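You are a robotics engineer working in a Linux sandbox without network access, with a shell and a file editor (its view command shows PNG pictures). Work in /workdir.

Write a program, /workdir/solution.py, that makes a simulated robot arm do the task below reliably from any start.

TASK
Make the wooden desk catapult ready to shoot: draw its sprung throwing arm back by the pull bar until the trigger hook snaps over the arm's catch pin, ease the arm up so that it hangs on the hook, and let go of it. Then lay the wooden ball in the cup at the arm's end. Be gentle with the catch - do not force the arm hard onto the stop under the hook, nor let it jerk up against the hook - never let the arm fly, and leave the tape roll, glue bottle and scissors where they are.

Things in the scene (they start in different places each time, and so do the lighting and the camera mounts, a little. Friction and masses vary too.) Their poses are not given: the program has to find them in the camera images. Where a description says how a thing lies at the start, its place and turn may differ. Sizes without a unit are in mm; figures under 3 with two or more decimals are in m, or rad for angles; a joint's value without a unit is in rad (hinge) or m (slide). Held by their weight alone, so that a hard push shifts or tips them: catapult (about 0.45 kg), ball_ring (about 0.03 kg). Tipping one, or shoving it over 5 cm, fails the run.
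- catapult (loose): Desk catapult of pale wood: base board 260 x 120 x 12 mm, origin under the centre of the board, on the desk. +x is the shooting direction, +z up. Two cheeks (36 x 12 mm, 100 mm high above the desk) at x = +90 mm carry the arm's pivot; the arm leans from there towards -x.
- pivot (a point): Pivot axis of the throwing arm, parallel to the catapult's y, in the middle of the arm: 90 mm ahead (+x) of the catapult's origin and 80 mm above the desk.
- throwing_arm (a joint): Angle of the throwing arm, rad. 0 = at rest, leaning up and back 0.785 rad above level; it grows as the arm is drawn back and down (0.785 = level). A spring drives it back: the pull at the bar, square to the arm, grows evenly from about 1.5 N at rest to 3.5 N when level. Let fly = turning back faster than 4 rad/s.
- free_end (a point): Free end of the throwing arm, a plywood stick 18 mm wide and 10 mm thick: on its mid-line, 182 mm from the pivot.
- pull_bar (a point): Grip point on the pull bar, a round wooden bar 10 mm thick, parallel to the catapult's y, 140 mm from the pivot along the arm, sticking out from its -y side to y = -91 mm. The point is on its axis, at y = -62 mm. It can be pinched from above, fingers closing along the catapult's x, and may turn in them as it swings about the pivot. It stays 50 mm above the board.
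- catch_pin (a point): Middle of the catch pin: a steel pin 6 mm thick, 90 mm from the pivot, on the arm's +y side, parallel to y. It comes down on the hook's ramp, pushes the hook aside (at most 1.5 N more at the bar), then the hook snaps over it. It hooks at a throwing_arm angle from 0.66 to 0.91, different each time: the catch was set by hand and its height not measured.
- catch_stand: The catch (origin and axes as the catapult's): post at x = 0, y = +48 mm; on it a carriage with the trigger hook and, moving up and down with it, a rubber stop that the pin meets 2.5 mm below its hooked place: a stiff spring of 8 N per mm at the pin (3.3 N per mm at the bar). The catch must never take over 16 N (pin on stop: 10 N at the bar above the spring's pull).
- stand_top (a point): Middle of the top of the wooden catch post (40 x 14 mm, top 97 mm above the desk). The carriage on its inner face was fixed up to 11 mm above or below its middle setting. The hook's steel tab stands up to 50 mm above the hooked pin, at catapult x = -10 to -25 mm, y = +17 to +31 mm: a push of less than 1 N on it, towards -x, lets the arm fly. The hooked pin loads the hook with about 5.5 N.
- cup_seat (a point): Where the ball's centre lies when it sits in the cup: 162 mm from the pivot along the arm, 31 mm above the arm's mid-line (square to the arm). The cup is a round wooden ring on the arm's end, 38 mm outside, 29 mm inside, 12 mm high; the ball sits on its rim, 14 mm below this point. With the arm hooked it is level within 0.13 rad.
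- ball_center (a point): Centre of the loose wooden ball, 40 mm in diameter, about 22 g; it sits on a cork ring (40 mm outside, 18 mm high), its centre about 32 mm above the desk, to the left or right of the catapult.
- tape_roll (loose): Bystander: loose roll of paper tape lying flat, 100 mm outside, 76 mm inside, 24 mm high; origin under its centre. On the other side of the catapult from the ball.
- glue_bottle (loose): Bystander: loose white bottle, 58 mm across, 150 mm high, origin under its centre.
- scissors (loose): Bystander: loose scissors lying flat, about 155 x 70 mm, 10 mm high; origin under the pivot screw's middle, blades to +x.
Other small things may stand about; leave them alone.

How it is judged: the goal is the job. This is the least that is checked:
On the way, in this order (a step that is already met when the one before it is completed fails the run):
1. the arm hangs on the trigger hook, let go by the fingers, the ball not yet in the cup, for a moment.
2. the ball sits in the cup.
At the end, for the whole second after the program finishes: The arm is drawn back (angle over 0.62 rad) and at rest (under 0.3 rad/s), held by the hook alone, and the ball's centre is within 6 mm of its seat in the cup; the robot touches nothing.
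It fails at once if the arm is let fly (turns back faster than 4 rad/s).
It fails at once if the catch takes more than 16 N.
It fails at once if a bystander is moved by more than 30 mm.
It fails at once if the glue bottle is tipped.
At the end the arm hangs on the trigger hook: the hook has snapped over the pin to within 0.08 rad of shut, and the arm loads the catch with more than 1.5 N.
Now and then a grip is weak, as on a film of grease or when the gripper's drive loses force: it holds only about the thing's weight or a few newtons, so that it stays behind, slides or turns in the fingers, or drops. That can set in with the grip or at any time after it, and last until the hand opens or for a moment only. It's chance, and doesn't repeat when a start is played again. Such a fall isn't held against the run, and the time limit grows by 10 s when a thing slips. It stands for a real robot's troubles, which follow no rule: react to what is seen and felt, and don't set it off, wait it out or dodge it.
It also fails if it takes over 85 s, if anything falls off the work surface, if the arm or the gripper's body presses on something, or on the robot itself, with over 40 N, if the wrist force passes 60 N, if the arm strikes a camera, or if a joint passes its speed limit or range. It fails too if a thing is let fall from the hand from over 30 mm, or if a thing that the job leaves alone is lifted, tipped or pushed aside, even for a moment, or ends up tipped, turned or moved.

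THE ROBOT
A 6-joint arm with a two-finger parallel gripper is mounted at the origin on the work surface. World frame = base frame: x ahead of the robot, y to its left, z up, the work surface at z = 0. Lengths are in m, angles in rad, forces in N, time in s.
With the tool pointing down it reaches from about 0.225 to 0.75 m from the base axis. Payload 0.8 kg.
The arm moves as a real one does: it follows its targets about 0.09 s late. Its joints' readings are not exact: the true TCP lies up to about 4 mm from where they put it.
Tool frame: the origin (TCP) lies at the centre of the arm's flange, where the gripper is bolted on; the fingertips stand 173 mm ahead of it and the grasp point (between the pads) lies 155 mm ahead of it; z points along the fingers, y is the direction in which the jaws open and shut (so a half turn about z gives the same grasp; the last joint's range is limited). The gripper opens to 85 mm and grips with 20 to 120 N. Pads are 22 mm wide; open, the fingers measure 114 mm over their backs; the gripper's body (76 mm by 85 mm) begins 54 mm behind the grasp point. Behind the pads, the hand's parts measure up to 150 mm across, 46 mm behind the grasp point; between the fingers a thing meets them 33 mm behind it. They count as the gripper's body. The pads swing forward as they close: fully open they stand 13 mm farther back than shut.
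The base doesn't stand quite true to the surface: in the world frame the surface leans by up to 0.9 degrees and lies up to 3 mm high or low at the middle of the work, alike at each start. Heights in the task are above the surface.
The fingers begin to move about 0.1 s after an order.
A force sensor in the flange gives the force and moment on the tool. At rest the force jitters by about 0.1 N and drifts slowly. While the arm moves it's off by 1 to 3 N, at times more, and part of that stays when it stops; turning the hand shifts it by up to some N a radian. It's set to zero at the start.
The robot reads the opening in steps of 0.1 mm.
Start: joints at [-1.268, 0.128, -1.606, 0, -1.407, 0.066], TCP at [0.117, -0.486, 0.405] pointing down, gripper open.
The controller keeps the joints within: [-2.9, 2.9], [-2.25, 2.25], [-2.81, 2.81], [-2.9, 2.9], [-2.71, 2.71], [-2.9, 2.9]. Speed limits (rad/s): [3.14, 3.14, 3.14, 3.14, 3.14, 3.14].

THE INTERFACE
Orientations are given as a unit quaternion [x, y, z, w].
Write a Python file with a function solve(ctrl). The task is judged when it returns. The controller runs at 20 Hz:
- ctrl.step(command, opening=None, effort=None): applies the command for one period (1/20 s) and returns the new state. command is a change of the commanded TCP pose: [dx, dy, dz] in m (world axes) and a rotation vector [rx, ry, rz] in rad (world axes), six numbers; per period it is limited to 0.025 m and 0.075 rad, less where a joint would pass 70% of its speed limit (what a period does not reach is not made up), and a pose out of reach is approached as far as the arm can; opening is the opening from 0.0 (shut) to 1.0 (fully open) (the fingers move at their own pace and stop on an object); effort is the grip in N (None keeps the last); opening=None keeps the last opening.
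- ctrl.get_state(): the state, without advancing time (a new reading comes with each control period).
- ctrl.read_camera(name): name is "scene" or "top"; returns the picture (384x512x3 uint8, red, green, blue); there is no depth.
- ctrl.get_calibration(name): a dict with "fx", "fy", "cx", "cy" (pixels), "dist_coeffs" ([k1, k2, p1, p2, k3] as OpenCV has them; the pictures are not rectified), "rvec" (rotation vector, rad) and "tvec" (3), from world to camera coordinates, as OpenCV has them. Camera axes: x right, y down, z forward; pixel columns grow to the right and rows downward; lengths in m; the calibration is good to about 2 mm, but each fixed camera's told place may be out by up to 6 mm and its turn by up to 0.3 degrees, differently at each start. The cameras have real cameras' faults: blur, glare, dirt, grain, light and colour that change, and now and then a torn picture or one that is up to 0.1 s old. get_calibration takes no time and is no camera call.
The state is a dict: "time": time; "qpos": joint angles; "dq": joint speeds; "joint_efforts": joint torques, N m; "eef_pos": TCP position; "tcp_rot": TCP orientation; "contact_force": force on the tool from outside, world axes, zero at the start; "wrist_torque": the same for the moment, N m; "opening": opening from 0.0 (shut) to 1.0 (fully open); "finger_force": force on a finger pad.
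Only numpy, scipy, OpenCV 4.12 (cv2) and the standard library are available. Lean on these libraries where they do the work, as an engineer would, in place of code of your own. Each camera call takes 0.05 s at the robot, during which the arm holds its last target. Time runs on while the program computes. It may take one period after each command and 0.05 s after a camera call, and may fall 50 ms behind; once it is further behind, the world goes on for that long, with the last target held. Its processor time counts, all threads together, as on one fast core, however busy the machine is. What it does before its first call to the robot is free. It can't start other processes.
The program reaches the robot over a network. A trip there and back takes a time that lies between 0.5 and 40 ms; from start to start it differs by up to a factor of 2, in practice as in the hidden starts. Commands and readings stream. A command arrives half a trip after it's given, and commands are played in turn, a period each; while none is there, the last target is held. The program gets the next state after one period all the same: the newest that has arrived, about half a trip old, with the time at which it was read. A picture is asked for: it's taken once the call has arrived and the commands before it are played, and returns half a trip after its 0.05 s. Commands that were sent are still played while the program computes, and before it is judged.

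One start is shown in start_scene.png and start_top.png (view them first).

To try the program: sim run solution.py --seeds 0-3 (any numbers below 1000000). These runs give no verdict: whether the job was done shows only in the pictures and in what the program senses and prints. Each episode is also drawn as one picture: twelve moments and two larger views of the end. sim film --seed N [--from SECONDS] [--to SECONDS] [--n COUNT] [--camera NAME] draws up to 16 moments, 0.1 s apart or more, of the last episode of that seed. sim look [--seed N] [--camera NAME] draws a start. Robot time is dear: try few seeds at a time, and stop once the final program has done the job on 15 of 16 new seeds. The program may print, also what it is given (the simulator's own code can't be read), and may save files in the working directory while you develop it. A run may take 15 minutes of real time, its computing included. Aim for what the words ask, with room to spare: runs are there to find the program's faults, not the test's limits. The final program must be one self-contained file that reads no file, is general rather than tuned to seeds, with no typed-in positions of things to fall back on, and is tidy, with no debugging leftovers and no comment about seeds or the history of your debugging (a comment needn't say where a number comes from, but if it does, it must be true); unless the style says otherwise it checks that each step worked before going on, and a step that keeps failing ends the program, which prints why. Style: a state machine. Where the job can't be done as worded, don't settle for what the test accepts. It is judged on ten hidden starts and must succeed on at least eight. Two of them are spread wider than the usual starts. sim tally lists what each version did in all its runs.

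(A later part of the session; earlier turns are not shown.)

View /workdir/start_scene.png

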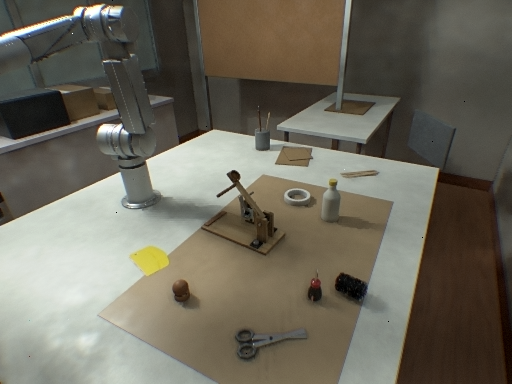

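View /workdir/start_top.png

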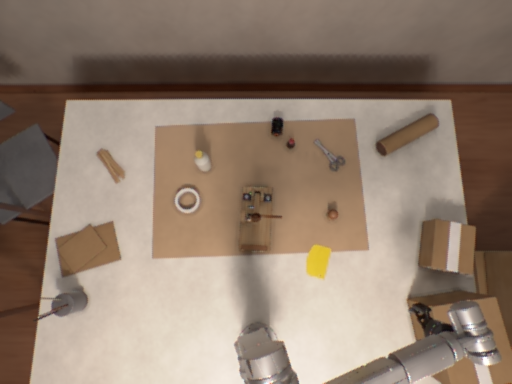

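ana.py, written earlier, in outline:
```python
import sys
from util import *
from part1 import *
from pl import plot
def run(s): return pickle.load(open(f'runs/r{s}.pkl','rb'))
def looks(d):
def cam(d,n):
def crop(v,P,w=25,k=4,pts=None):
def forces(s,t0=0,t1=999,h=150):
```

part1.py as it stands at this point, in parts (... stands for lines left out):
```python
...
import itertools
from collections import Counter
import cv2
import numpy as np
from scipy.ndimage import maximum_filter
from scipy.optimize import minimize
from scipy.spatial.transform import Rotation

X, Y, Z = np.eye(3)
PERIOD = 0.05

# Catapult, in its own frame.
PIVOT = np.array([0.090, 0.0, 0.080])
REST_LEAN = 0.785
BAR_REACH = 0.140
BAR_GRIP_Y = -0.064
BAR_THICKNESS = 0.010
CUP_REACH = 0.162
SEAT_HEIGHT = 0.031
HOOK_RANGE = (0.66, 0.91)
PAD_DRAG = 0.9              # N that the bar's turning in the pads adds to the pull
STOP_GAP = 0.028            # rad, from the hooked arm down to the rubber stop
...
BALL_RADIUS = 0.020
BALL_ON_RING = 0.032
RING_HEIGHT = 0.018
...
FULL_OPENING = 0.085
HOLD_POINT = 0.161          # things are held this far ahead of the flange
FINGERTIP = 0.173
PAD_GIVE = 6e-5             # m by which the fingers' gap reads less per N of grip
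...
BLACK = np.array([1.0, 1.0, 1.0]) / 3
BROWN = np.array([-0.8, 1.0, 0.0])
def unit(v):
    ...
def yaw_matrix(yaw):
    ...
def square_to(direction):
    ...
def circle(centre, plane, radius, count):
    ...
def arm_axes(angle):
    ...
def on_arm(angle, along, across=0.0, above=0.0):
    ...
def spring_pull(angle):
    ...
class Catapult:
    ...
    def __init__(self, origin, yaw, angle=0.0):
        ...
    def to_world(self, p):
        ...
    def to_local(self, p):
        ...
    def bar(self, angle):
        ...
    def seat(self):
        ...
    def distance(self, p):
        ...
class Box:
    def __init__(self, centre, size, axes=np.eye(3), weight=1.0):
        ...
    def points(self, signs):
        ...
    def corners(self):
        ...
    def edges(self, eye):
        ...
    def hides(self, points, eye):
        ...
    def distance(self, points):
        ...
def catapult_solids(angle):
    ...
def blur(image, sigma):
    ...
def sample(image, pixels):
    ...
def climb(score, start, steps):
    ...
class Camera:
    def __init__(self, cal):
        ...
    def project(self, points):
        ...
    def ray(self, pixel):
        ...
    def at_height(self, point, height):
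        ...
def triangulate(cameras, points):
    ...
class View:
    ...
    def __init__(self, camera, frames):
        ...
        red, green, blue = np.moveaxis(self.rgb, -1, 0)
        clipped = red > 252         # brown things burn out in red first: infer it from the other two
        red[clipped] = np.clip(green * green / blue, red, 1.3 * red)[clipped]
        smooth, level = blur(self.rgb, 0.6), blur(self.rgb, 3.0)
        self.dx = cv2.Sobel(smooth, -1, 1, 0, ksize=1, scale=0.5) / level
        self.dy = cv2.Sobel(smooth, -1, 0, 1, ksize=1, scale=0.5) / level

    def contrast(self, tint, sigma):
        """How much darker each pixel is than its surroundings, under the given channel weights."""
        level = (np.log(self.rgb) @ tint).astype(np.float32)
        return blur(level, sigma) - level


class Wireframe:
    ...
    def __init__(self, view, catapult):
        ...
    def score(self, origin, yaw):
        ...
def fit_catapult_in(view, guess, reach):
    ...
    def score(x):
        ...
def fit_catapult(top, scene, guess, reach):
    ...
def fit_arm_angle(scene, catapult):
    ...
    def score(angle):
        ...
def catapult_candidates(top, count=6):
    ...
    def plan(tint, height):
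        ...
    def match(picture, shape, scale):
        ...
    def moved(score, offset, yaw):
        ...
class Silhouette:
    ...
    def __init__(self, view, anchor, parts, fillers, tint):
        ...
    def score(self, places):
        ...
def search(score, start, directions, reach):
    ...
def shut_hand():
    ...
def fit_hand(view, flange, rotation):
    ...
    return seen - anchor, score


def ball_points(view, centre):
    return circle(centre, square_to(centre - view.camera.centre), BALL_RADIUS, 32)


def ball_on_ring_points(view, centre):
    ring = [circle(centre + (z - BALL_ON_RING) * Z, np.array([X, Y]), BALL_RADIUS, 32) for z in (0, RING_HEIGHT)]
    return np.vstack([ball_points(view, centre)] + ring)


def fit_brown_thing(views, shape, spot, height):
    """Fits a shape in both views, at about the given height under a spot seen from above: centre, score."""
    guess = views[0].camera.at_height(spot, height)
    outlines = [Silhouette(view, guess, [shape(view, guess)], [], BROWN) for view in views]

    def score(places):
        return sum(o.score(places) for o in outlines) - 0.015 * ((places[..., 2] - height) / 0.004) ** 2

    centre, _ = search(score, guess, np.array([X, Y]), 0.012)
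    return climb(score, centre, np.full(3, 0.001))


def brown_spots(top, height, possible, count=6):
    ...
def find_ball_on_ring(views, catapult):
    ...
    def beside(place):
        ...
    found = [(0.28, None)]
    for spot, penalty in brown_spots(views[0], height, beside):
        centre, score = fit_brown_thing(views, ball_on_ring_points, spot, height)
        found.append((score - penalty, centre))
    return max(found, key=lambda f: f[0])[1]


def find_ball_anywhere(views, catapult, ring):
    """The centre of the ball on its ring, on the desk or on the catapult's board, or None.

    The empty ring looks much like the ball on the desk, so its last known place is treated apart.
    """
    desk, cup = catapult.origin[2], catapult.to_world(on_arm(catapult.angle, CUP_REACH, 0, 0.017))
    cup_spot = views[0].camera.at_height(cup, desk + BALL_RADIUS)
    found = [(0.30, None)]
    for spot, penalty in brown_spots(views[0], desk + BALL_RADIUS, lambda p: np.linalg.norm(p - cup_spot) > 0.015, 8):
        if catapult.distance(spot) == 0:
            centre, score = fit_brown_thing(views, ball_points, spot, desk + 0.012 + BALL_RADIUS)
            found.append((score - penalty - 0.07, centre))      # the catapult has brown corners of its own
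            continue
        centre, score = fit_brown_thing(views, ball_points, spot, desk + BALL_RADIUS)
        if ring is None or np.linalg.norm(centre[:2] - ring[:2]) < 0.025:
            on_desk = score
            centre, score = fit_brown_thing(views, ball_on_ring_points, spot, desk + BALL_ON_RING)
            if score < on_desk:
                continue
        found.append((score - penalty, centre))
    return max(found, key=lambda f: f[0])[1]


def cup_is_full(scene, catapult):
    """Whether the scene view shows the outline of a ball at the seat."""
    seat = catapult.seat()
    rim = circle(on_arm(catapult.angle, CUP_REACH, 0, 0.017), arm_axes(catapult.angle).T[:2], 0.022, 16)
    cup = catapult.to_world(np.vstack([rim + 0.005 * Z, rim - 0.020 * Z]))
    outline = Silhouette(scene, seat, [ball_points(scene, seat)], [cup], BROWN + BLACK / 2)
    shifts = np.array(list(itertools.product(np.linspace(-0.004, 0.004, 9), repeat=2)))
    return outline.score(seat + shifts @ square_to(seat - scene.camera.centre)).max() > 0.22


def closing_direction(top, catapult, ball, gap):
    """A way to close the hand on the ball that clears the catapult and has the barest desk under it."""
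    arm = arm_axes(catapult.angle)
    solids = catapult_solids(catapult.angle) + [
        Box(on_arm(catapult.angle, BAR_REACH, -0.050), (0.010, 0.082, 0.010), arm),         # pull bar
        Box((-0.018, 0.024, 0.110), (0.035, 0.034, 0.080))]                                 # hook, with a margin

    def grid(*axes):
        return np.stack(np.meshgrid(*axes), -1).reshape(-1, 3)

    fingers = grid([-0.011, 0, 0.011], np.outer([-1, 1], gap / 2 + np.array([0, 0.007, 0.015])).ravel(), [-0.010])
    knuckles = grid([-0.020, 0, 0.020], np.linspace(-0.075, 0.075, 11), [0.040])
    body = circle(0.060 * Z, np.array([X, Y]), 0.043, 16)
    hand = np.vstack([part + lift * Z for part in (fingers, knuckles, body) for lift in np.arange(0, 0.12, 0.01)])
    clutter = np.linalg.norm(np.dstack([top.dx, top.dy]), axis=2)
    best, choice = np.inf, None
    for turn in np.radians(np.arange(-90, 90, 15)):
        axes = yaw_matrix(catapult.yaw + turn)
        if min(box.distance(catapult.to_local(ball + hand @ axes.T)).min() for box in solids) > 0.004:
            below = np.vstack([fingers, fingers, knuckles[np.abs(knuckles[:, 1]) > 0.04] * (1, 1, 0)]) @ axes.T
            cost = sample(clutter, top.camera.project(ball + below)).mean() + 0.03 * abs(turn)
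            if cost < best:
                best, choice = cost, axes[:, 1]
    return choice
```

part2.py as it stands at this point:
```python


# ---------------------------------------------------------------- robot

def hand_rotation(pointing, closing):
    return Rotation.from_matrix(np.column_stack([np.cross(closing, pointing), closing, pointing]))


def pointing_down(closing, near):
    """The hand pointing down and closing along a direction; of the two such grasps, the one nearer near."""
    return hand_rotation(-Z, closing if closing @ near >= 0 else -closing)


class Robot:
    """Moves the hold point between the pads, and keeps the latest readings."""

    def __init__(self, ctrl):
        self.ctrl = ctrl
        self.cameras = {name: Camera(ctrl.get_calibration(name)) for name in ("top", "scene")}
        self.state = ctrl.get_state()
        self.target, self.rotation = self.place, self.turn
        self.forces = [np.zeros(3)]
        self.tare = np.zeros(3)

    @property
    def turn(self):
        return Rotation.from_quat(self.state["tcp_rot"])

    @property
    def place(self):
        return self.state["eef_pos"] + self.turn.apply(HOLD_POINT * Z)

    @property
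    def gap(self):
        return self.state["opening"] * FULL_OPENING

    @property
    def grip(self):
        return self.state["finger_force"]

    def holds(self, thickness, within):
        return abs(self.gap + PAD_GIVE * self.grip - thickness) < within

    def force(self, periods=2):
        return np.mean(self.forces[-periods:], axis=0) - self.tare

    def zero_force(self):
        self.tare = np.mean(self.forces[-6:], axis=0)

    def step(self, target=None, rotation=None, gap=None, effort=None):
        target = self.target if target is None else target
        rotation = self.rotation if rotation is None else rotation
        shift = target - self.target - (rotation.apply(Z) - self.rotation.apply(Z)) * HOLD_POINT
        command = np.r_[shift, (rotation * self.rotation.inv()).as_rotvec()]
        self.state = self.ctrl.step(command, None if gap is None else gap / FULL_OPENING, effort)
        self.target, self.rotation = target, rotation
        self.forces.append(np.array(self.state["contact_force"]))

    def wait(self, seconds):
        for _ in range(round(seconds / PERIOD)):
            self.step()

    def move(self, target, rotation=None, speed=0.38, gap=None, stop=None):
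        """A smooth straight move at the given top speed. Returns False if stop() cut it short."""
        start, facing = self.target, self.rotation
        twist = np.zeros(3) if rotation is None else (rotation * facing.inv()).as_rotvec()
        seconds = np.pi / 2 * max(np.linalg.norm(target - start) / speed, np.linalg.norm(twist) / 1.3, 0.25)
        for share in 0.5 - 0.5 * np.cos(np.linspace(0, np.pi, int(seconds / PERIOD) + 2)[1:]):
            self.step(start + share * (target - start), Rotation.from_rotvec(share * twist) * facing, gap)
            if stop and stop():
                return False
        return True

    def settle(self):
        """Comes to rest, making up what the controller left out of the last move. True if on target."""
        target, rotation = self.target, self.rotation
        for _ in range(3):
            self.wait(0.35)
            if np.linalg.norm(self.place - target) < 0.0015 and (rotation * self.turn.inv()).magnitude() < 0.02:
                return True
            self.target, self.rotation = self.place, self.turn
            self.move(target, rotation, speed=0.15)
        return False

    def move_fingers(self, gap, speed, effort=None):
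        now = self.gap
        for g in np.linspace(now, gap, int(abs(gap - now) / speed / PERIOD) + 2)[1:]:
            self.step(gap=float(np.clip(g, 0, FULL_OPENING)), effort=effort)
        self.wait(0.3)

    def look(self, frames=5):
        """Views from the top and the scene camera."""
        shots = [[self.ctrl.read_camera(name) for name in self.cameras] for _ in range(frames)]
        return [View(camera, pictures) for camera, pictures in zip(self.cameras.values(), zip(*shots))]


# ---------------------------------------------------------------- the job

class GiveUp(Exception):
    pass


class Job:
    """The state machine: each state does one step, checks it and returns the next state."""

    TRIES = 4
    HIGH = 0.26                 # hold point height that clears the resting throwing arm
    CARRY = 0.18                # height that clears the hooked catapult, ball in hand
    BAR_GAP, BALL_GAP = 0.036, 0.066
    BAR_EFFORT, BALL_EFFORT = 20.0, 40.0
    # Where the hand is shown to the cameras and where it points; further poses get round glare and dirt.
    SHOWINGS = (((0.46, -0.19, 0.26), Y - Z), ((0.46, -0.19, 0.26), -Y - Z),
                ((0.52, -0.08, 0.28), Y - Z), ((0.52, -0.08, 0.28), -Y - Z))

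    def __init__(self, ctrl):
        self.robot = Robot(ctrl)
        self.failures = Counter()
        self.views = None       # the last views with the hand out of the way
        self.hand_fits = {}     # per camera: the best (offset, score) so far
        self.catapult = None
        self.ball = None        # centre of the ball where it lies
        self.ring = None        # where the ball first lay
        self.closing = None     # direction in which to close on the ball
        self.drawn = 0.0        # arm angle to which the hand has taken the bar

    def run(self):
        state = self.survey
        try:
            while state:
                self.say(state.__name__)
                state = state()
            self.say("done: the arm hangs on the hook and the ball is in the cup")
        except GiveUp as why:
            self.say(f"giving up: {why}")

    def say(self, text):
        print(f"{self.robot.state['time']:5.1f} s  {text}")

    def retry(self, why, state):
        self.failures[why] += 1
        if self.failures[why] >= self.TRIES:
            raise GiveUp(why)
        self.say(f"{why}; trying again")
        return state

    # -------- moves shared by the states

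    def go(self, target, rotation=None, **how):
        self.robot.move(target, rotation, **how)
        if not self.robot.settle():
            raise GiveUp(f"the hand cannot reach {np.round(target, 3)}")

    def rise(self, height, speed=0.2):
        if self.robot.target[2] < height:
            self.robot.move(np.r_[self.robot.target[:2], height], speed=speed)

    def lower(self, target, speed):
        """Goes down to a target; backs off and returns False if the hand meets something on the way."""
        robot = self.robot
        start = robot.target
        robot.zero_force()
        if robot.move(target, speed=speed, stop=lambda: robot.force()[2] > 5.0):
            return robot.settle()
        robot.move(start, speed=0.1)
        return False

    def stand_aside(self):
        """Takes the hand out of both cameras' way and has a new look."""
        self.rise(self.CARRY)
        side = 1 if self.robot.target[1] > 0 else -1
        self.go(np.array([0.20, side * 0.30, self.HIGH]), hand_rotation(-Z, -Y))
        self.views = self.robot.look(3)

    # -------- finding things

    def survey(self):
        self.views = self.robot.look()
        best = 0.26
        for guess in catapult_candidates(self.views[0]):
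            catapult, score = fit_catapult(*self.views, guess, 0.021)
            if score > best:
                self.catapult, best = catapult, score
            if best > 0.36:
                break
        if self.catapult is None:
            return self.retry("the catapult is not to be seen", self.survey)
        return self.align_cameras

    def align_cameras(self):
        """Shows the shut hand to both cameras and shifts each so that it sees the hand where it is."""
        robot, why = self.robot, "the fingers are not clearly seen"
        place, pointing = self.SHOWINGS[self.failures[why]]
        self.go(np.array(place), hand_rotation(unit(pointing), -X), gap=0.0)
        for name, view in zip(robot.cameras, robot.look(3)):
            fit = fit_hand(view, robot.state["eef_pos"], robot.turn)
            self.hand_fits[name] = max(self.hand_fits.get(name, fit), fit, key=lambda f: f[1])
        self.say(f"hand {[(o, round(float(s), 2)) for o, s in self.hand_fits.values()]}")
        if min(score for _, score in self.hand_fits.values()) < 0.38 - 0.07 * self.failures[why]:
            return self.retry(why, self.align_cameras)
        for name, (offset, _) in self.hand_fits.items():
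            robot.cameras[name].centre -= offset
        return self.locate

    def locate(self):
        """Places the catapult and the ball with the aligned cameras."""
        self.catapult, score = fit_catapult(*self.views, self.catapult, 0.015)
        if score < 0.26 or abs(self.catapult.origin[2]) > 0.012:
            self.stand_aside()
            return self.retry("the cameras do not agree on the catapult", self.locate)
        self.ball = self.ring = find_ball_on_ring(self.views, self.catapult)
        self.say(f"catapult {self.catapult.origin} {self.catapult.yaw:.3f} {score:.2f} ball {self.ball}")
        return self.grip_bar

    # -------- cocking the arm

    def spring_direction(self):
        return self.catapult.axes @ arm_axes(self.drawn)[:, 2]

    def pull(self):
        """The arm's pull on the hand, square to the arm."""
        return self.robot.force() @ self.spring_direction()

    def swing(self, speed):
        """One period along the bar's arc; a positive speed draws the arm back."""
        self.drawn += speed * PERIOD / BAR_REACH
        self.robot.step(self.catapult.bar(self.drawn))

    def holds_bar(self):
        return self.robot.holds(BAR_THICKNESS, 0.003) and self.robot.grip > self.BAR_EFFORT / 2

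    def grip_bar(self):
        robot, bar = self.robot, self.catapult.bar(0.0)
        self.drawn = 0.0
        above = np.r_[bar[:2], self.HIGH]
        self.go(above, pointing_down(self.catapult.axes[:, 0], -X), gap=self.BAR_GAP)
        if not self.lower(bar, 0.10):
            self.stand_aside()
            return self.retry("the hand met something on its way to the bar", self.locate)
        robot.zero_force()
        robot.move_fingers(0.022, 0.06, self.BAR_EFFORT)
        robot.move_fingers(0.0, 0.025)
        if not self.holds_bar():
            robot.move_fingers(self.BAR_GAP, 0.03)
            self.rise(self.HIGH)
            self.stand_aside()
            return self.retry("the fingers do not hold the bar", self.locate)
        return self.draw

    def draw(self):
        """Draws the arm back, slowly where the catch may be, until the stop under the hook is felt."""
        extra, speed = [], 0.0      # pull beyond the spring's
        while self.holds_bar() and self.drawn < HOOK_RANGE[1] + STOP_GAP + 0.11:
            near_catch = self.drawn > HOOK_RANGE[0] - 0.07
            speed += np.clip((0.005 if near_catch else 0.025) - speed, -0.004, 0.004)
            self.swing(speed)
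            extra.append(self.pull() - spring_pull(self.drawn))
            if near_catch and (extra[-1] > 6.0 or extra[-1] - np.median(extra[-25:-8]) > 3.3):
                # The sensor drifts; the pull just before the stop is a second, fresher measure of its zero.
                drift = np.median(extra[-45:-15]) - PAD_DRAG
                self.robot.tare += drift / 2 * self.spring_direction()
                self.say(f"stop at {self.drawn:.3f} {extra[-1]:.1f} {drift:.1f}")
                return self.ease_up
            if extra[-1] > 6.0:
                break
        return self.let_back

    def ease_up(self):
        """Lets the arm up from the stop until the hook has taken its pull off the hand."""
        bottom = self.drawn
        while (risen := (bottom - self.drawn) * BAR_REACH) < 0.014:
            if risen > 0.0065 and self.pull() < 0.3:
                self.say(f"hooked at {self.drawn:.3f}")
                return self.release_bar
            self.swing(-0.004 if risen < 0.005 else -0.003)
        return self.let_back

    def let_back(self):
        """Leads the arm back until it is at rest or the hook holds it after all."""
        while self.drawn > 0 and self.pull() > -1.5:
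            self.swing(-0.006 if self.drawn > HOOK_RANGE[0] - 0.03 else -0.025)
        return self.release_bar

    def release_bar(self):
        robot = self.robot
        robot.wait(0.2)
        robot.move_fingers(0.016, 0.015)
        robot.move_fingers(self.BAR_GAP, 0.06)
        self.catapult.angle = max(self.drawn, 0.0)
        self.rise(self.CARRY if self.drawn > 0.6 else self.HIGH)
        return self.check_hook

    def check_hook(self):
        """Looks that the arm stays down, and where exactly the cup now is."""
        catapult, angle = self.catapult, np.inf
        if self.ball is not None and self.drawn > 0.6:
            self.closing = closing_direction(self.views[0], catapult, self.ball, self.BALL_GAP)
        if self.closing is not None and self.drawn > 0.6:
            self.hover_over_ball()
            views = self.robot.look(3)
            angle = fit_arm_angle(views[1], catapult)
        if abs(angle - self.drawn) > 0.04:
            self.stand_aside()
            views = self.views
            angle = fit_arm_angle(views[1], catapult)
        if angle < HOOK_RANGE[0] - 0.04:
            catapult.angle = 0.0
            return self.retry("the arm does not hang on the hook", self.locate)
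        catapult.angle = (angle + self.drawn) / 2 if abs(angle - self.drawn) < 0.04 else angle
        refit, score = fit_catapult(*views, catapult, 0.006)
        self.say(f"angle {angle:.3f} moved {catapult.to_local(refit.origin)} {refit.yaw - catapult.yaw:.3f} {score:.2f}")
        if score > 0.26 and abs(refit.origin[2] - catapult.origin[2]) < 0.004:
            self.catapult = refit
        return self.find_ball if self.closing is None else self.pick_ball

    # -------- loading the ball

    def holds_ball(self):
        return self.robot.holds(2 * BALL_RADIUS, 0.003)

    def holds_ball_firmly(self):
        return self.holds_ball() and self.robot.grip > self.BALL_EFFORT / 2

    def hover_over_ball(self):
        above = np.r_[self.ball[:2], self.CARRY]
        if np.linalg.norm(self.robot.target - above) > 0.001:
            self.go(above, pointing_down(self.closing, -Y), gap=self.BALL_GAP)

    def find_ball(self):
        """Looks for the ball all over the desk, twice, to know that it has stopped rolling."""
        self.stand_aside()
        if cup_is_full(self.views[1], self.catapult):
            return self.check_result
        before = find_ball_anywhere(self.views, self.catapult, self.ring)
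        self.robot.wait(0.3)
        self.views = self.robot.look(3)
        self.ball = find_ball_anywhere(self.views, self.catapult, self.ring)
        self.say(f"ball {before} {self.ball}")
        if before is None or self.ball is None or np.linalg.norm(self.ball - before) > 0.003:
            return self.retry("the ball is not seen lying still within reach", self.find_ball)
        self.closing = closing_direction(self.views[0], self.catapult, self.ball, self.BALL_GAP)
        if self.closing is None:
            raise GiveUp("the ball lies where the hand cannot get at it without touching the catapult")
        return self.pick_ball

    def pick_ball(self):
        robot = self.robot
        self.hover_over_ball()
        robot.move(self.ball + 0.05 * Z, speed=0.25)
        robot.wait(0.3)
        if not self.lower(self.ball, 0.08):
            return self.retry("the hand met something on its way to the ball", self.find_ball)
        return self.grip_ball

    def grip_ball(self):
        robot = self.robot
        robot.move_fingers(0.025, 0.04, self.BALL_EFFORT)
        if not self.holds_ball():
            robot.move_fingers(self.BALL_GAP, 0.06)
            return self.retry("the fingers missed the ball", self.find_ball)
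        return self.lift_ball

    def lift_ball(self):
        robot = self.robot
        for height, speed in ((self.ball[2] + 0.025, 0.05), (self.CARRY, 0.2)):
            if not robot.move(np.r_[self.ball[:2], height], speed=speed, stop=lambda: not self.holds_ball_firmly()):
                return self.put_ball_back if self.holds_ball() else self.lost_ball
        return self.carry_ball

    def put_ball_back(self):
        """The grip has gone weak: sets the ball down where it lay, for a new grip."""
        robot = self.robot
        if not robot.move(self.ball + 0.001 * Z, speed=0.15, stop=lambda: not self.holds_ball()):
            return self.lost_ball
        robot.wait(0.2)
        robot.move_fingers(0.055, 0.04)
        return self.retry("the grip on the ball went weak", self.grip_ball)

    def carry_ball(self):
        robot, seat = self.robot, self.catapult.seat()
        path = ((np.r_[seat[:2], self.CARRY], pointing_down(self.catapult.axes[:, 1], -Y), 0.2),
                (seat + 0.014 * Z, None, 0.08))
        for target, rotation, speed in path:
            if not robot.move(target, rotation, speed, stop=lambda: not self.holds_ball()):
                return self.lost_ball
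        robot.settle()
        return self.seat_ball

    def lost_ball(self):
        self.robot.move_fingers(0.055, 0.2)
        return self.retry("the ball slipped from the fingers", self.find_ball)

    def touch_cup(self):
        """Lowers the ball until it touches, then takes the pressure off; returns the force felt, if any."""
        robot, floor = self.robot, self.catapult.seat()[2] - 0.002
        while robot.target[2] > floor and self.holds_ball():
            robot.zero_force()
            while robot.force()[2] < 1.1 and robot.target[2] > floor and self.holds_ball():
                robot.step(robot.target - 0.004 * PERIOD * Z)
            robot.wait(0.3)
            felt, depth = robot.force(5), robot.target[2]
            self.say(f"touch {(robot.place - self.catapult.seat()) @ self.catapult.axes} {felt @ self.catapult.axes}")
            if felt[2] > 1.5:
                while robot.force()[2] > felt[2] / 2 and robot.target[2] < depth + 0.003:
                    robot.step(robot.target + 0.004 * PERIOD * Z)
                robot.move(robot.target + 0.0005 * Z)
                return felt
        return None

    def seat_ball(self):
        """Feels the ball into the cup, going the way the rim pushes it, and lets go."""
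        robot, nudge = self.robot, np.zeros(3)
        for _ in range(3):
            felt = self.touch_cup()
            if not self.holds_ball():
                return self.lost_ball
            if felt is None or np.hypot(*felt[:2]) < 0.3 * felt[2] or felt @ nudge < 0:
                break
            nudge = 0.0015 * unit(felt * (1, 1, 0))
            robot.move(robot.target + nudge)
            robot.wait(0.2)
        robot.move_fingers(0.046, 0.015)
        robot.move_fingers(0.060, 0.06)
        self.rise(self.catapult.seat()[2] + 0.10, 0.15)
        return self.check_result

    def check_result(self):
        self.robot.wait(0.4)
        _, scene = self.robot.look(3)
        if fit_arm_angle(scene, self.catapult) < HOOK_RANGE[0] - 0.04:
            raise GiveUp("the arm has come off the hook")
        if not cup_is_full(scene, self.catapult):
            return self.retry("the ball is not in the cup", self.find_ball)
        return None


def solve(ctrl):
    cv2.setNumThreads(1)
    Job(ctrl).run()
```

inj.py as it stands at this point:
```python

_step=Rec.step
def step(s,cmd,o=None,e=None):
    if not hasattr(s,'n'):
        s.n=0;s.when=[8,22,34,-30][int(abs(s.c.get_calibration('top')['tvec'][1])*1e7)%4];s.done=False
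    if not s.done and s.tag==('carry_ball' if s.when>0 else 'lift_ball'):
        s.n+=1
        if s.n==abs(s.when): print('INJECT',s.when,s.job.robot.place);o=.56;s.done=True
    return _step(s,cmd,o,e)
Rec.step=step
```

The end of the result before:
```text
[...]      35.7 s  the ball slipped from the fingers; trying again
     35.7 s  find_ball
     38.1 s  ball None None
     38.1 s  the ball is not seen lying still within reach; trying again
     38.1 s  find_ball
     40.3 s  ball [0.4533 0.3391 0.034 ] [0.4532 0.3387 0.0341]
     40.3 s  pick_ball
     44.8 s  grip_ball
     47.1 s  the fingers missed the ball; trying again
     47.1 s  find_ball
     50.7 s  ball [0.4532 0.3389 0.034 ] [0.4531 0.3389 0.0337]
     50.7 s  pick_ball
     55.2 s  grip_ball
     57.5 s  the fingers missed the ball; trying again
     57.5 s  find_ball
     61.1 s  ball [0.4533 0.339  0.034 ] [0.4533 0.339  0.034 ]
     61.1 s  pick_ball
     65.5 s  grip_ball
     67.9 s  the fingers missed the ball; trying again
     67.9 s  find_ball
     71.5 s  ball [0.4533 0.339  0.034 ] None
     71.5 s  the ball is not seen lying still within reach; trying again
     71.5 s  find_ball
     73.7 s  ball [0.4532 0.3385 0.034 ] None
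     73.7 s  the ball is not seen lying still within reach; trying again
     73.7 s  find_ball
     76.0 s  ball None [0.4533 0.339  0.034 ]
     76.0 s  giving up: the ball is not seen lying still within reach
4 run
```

```bash
cd /workdir; python3 - <<'E'
from ana import *
T=[]
for s in (30,31,33):
    d=run(s);L=[l for l in looks(d) if l['tag']=='find_ball'];l=L[min(3,len(L)-1)]
    for n in('top','scene'): T.append(cv2.resize(np.median(l[n],0).astype(np.uint8),None,fx=1.5,fy=1.5,interpolation=cv2.INTER_CUBIC))
save('a.png',grid(T,2))
E
sim film --seed 32 --from 32.8 --to 34.4 --n 12; sim film --seed 30 --from 29.8 --to 34 --n 12
```

View /workdir/a.png

```text
picture: /workdir/pics/part_0_32.png
picture: /workdir/pics/part_1_30.png
```

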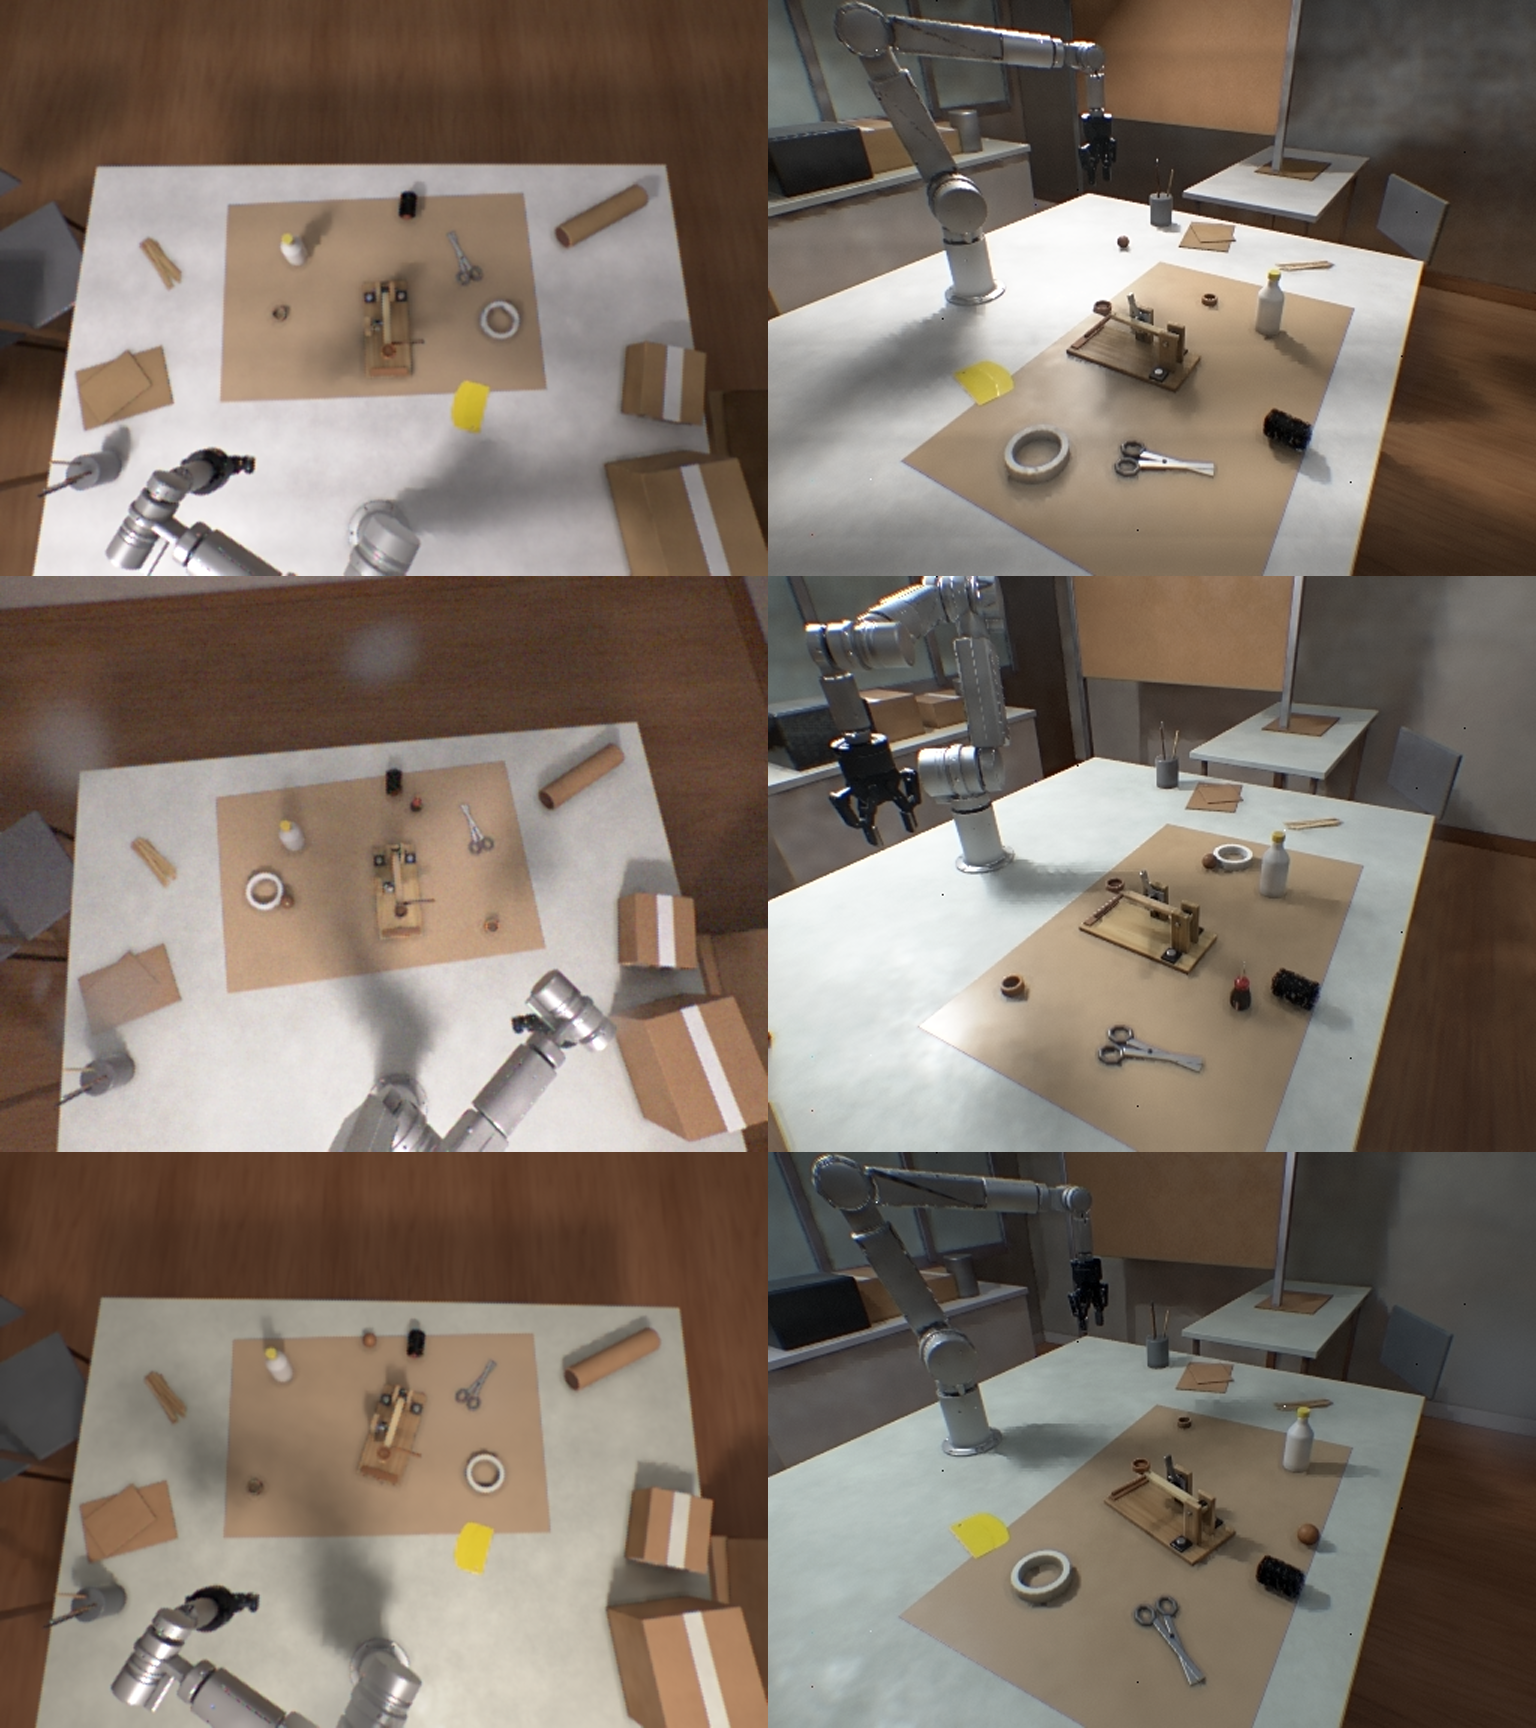

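View /workdir/pics/part_0_32.png

```bash
cd /workdir; python3 - <<'E'
from ana import *
np.set_printoptions(precision=3,suppress=True)
def ring_points(view, centre):
    return np.vstack([circle(centre + side * RING_HEIGHT / 2 * Z, np.array([X, Y]), BALL_RADIUS, 32) for side in (-1, 1)])
def f(v,p,z):
    sp=np.r_[p,.02];F=[fit_brown_thing(v,sh,sp,z+h) for sh,h in((ball_on_ring_points,.032),(ball_points,.02),(ring_points,.009))]
    # cap test anchored on the ring fit
    r=F[2][0];cap=[]
    for h in(.032,.02):
        c=r+(h-.009)*Z;fil=np.vstack([circle(r+q*Z,np.array([X,Y]),.022,16) for q in(.011,-.03)])
        cap.append(Silhouette(v[1],c,[ball_points(v[1],c)],[fil],BROWN+BLACK/2).score(c[None])[0])
    return np.array([x[1] for x in F]),np.array(cap)
for s,P in((30,[(.564,.24),(.183,.42)]),(31,[(.5435,.243),(.4237,-.3036)]),(33,[(.453,.339),(.825,.06)])):
    d=run(s);c=Catapult(*d['cat']);L=[l for l in looks(d) if l['tag']=='find_ball'];l=L[min(3,len(L)-1)]
    v=[View(cam(d,n),l[n]) for n in('top','scene')]
    for p in P: print(s,p,*f(v,p,c.origin[2]))
    print([ (p[:2],q) for p,q in brown_spots(v[0],.02,lambda p:True,8)])
E
```

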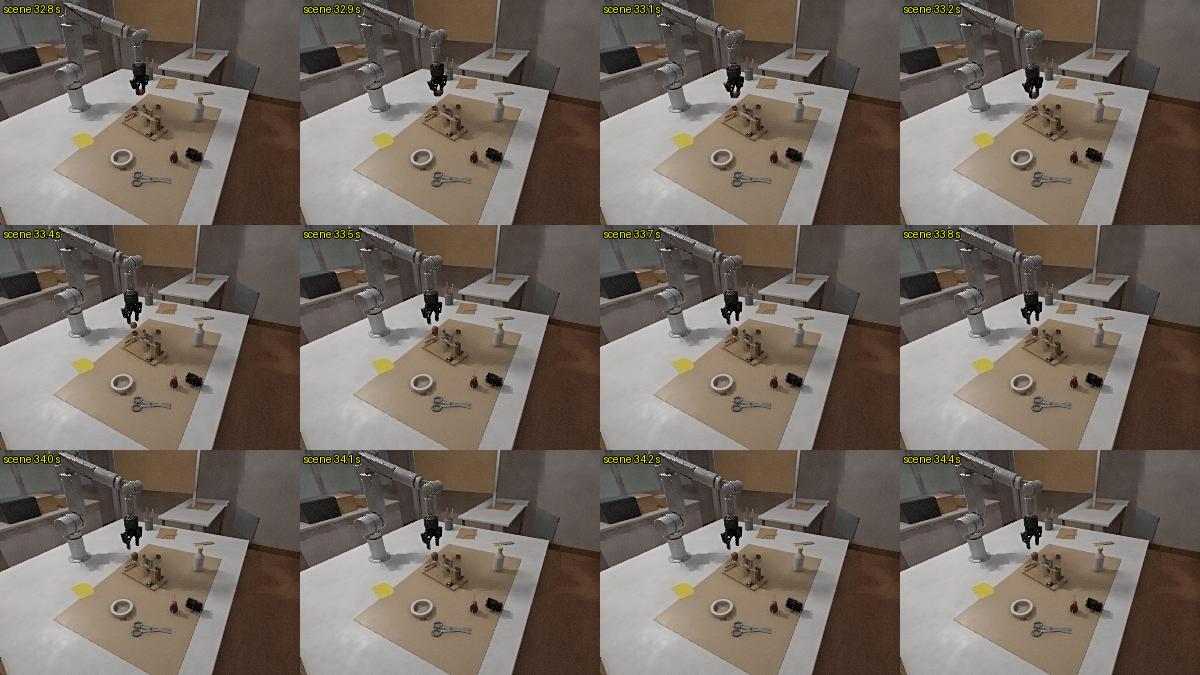

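```text
30 (0.564, 0.24) [0.149 0.317 0.444] [0.009 0.018]
30 (0.183, 0.42) [0.411 0.464 0.366] [0.249 0.535]
[(array([ 0.446, -0.025]), np.float32(0.0)), (array([0.591, 0.024]), np.float32(0.15)), (array([0.549, 0.261]), np.float32(0.0)), (array([0.162, 0.348]), np.float32(0.0)), (array([0.096, 0.569]), np.float32(0.0)), (array([0.616, 0.028]), np.float32(0.0)), (array([0.162, 0.321]), np.float32(0.0)), (array([0.122, 0.398]), np.float32(0.15))]
31 (0.5435, 0.243) [0.339 0.548 0.491] [-0.119  0.046]
31 (0.4237, -0.3036) [0.28  0.399 0.418] [0.014 0.074]
[(array([0.542, 0.243]), np.float32(0.0)), (array([ 0.484, -0.057]), np.float32(0.15)), (array([ 0.427, -0.299]), np.float32(0.0)), (array([ 0.171, -0.327]), np.float32(0.15)), (array([ 0.105, -0.5  ]), np.float32(0.15)), (array([ 0.628, -0.044]), np.float32(0.0)), (array([ 0.164, -0.432]), np.float32(0.0)), (array([ 0.631, -0.015]), np.float32(0.15))]
33 (0.453, 0.339) [0.326 0.315 0.411] [0.158 0.124]
33 (0.825, 0.06) [0.001 0.005 0.537] [0.038 0.068]
[(array([0.55 , 0.003]), np.float32(0.0)), (array([0.161, 0.327]), np.float32(0.15)), (array([ 0.702, -0.093]), np.float32(0.0)), (array([ 0.726, -0.006]), np.float32(0.0)), (array([0.447, 0.334]), np.float32(0.0)), (array([0.175, 0.455]), np.float32(0.15)), (array([0.49, 0.01]), np.float32(0.0)), (array([0.501, 0.042]), np.float32(0.0))]
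```

```bash
cd /workdir; python3 - <<'E'
def rep(a,b):
    global s
    assert a in s,a
    s=s.replace(a,b)
def between(a,b,t):
    global s
    i=s.index(a);j=s.index(b,i);s=s[:i]+t+s[j:]
s=open('part1.py').read()
between('def ball_on_ring_points','def fit_brown_thing','''def ring_points(view, centre):
    ends = (centre + side * RING_HEIGHT / 2 * Z for side in (-1, 1))
    return np.vstack([circle(end, np.array([X, Y]), BALL_RADIUS, 32) for end in ends])


def ball_on_ring_points(view, centre):
    return np.vstack([ball_points(view, centre), ring_points(view, centre + (RING_HEIGHT / 2 - BALL_ON_RING) * Z)])


''')
between('def find_ball_anywhere','def cup_is_full','''def find_ball_anywhere(views, catapult):
    """The centre of the ball on its ring, on the desk or on the catapult's board, or None."""
    desk, cup = catapult.origin[2], catapult.to_world(on_arm(catapult.angle, CUP_REACH, 0, 0.017))
    cup_spot = views[0].camera.at_height(cup, desk + BALL_RADIUS)
    found = [(0.30, None)]
    for spot, penalty in brown_spots(views[0], desk + BALL_RADIUS, lambda p: np.linalg.norm(p - cup_spot) > 0.015, 12):
        def fit(shape, height):
            return fit_brown_thing(views, shape, spot, desk + height)

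        if catapult.distance(spot) == 0:
            centre, score = fit(ball_points, BOARD_HEIGHT + BALL_RADIUS)
            score -= 0.07           # the catapult has brown corners of its own
        else:
            centre, score = max(fit(ball_points, BALL_RADIUS), fit(ball_on_ring_points, BALL_ON_RING), key=lambda f: f[1])
            margin = 0.025 if centre[2] - desk < (BALL_RADIUS + BALL_ON_RING) / 2 else 0.0
            if score < fit(ring_points, RING_HEIGHT / 2)[1] + margin:
                continue            # the empty ring, which looks much like the ball on the desk
        found.append((score - penalty, centre))
    return max(found, key=lambda f: f[0])[1]


''')
rep("PIVOT = np","BOARD_HEIGHT = 0.012\nPIVOT = np")
rep('''    def contrast(self, tint, sigma):''','''    def clutter(self, points):
        """How much structure the picture shows at the given places: little on the bare desk."""
        pixels = self.camera.project(points)
        return np.linalg.norm(np.hstack([sample(self.dx, pixels), sample(self.dy, pixels)]), axis=1)

    def contrast(self, tint, sigma):''')
rep("    clutter = np.linalg.norm(np.dstack([top.dx, top.dy]), axis=2)\n","")
rep("sample(clutter, top.camera.project(ball + below)).mean()","top.clutter(ball + below).mean()")
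s+='''

def desk_is_bare(top, start, end):
    """Whether nothing is seen in a hand's width along the way from a ball's place to another place."""
    length = np.linalg.norm((end - start)[:2])
    along = unit((end - start) * (1, 1, 0))
    points = np.array([start + a * along + b * np.cross(Z, along)
                       for a in np.arange(0.03, length + 0.05, 0.004) for b in np.arange(-0.04, 0.041, 0.004)])
    return np.mean(top.clutter(points) > 0.25) < 0.01
'''
open('part1.py','w').write(s)
s=open('part2.py').read()
rep("        self.ring = None        # where the ball first lay\n","")
rep("self.ball = self.ring =","self.ball =")
rep(", self.catapult, self.ring)",", self.catapult)")
rep("[0.20, side * 0.30, self.HIGH]","[0.08, side * 0.32, self.HIGH]")
rep("        self.drawn = 0.0        #","        self.way_back = []      # places the ball has been carried through\n        self.drawn = 0.0        #")
between("    def lift_ball","    def lost_ball",'''    def lift_ball(self):
        """Takes the ball to a place level with the cup, and keeps it low while the desk is bare."""
        robot, catapult = self.robot, self.catapult
        seat, here = catapult.to_local(catapult.seat()), catapult.to_local(self.ball)
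        lifted = self.ball + 0.025 * Z
        beside = catapult.to_world(np.array([seat[0], np.sign(here[1]) * self.ASIDE, here[2]]))
        if abs(here[1]) > self.ASIDE and desk_is_bare(self.views[0], self.ball, beside):
            path = [lifted, beside + 0.025 * Z, np.r_[beside[:2], catapult.seat()[2] + 0.028]]
        else:
            path = [lifted, np.r_[self.ball[:2], self.CARRY]]
        self.say(f"path {len(path)}")
        self.way_back = [self.ball + 0.001 * Z]
        for target in path:
            speed = 0.05 if target is lifted else 0.15
            if not robot.move(target, speed=speed, stop=lambda: not self.holds_ball_firmly()):
                return self.put_ball_back
            self.way_back.insert(0, target)
        return self.carry_ball

    def put_ball_back(self):
        """The grip has gone weak: sets the ball down where it lay, for a new grip."""
        robot = self.robot
        for target in self.way_back:
            if not robot.move(target, speed=0.12, stop=lambda: not self.holds_ball()):
                return self.lost_ball
        robot.wait(0.2)
        robot.move_fingers(0.055, 0.04)
        return self.retry("the grip on the ball went weak", self.grip_ball)

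    def carry_ball(self):
        robot, seat = self.robot, self.catapult.seat()
        path = ((np.r_[seat[:2], robot.target[2]], pointing_down(self.catapult.axes[:, 1], -Y), 0.15),
                (seat + 0.013 * Z, None, 0.06))
        for target, rotation, speed in path:
            if not robot.move(target, rotation, speed, stop=lambda: not self.holds_ball()):
                return self.lost_ball
        robot.settle()
        return self.seat_ball

''')
rep("    BAR_GAP, BALL_GAP","    ASIDE = 0.18                # distance from the catapult's middle at which the hand clears the pull bar\n    BAR_GAP, BALL_GAP")
open('part2.py','w').write(s)
E
cat > inj.py <<'E'

_step=Rec.step
def step(s,cmd,o=None,e=None):
    if not hasattr(s,'n'):
        s.n=0;s.when=[12,-14,-28,-45][int(abs(s.c.get_calibration('top')['tvec'][1])*1e7)%4];s.done=False
    if not s.done and s.tag==('carry_ball' if s.when>0 else 'lift_ball'):
        s.n+=1
        if s.n==abs(s.when): print('INJECT',s.when,s.job.robot.place);o=.56;s.done=True
    return _step(s,cmd,o,e)
Rec.step=step
E
python3 - <<'E'
from ana import *
np.set_printoptions(precision=3,suppress=True)
for s in [0,1,2,3]+list(range(20,28))+[30,31,32,33]:
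    d=run(s);c=Catapult(*d['cat']);L=looks(d);top=View(cam(d,'top'),L[0]['top'])
    V=lambda l:[View(cam(d,n),l[n]) for n in('top','scene')]
    b=find_ball_on_ring(V(L[0]),c);h=c.to_local(b);e=c.to_world(np.array([-.072,np.sign(h[1])*.18,h[2]]))
    print(s,h,desk_is_bare(top,b,e),[desk_is_bare(top,np.array([.5,y,.03]),np.array([.8,y,.03])) for y in(.27,-.28)],find_ball_anywhere(V(L[-1]),c))
E
```

```text
0 [-0.212  0.328  0.032] True [np.True_, np.False_] None
1 [-0.009  0.236  0.032] False [np.False_, np.True_] None
2 [-0.052  0.233  0.032] True [np.False_, np.False_] None
3 [ 0.015 -0.276  0.032] True [np.False_, np.True_] [0.18  0.684 0.035]
20 [-0.033  0.365  0.03 ] True [np.True_, np.False_] None
21 [ 0.105 -0.368  0.033] True [np.False_, np.True_] None
22 [-0.015 -0.196  0.033] True [np.False_, np.False_] None
23 [-0.033 -0.386  0.034] True [np.False_, np.True_] None
24 [-0.135 -0.283  0.034] True [np.False_, np.True_] None
25 [-0.066 -0.264  0.034] True [np.False_, np.True_] [ 0.436 -0.297  0.019]
26 [-0.094 -0.227  0.032] True [np.False_, np.True_] None
27 [ 0.033 -0.229  0.032] True [np.True_, np.False_] None
30 [0.054 0.29  0.029] True [np.False_, np.False_] [0.183 0.419 0.025]
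31 [-0.12  -0.249  0.033] True [np.False_, np.True_] None
32 [-0.084  0.224  0.03 ] True [np.True_, np.False_] None
33 [-0.249  0.298  0.031] True [np.True_, np.False_] None
```

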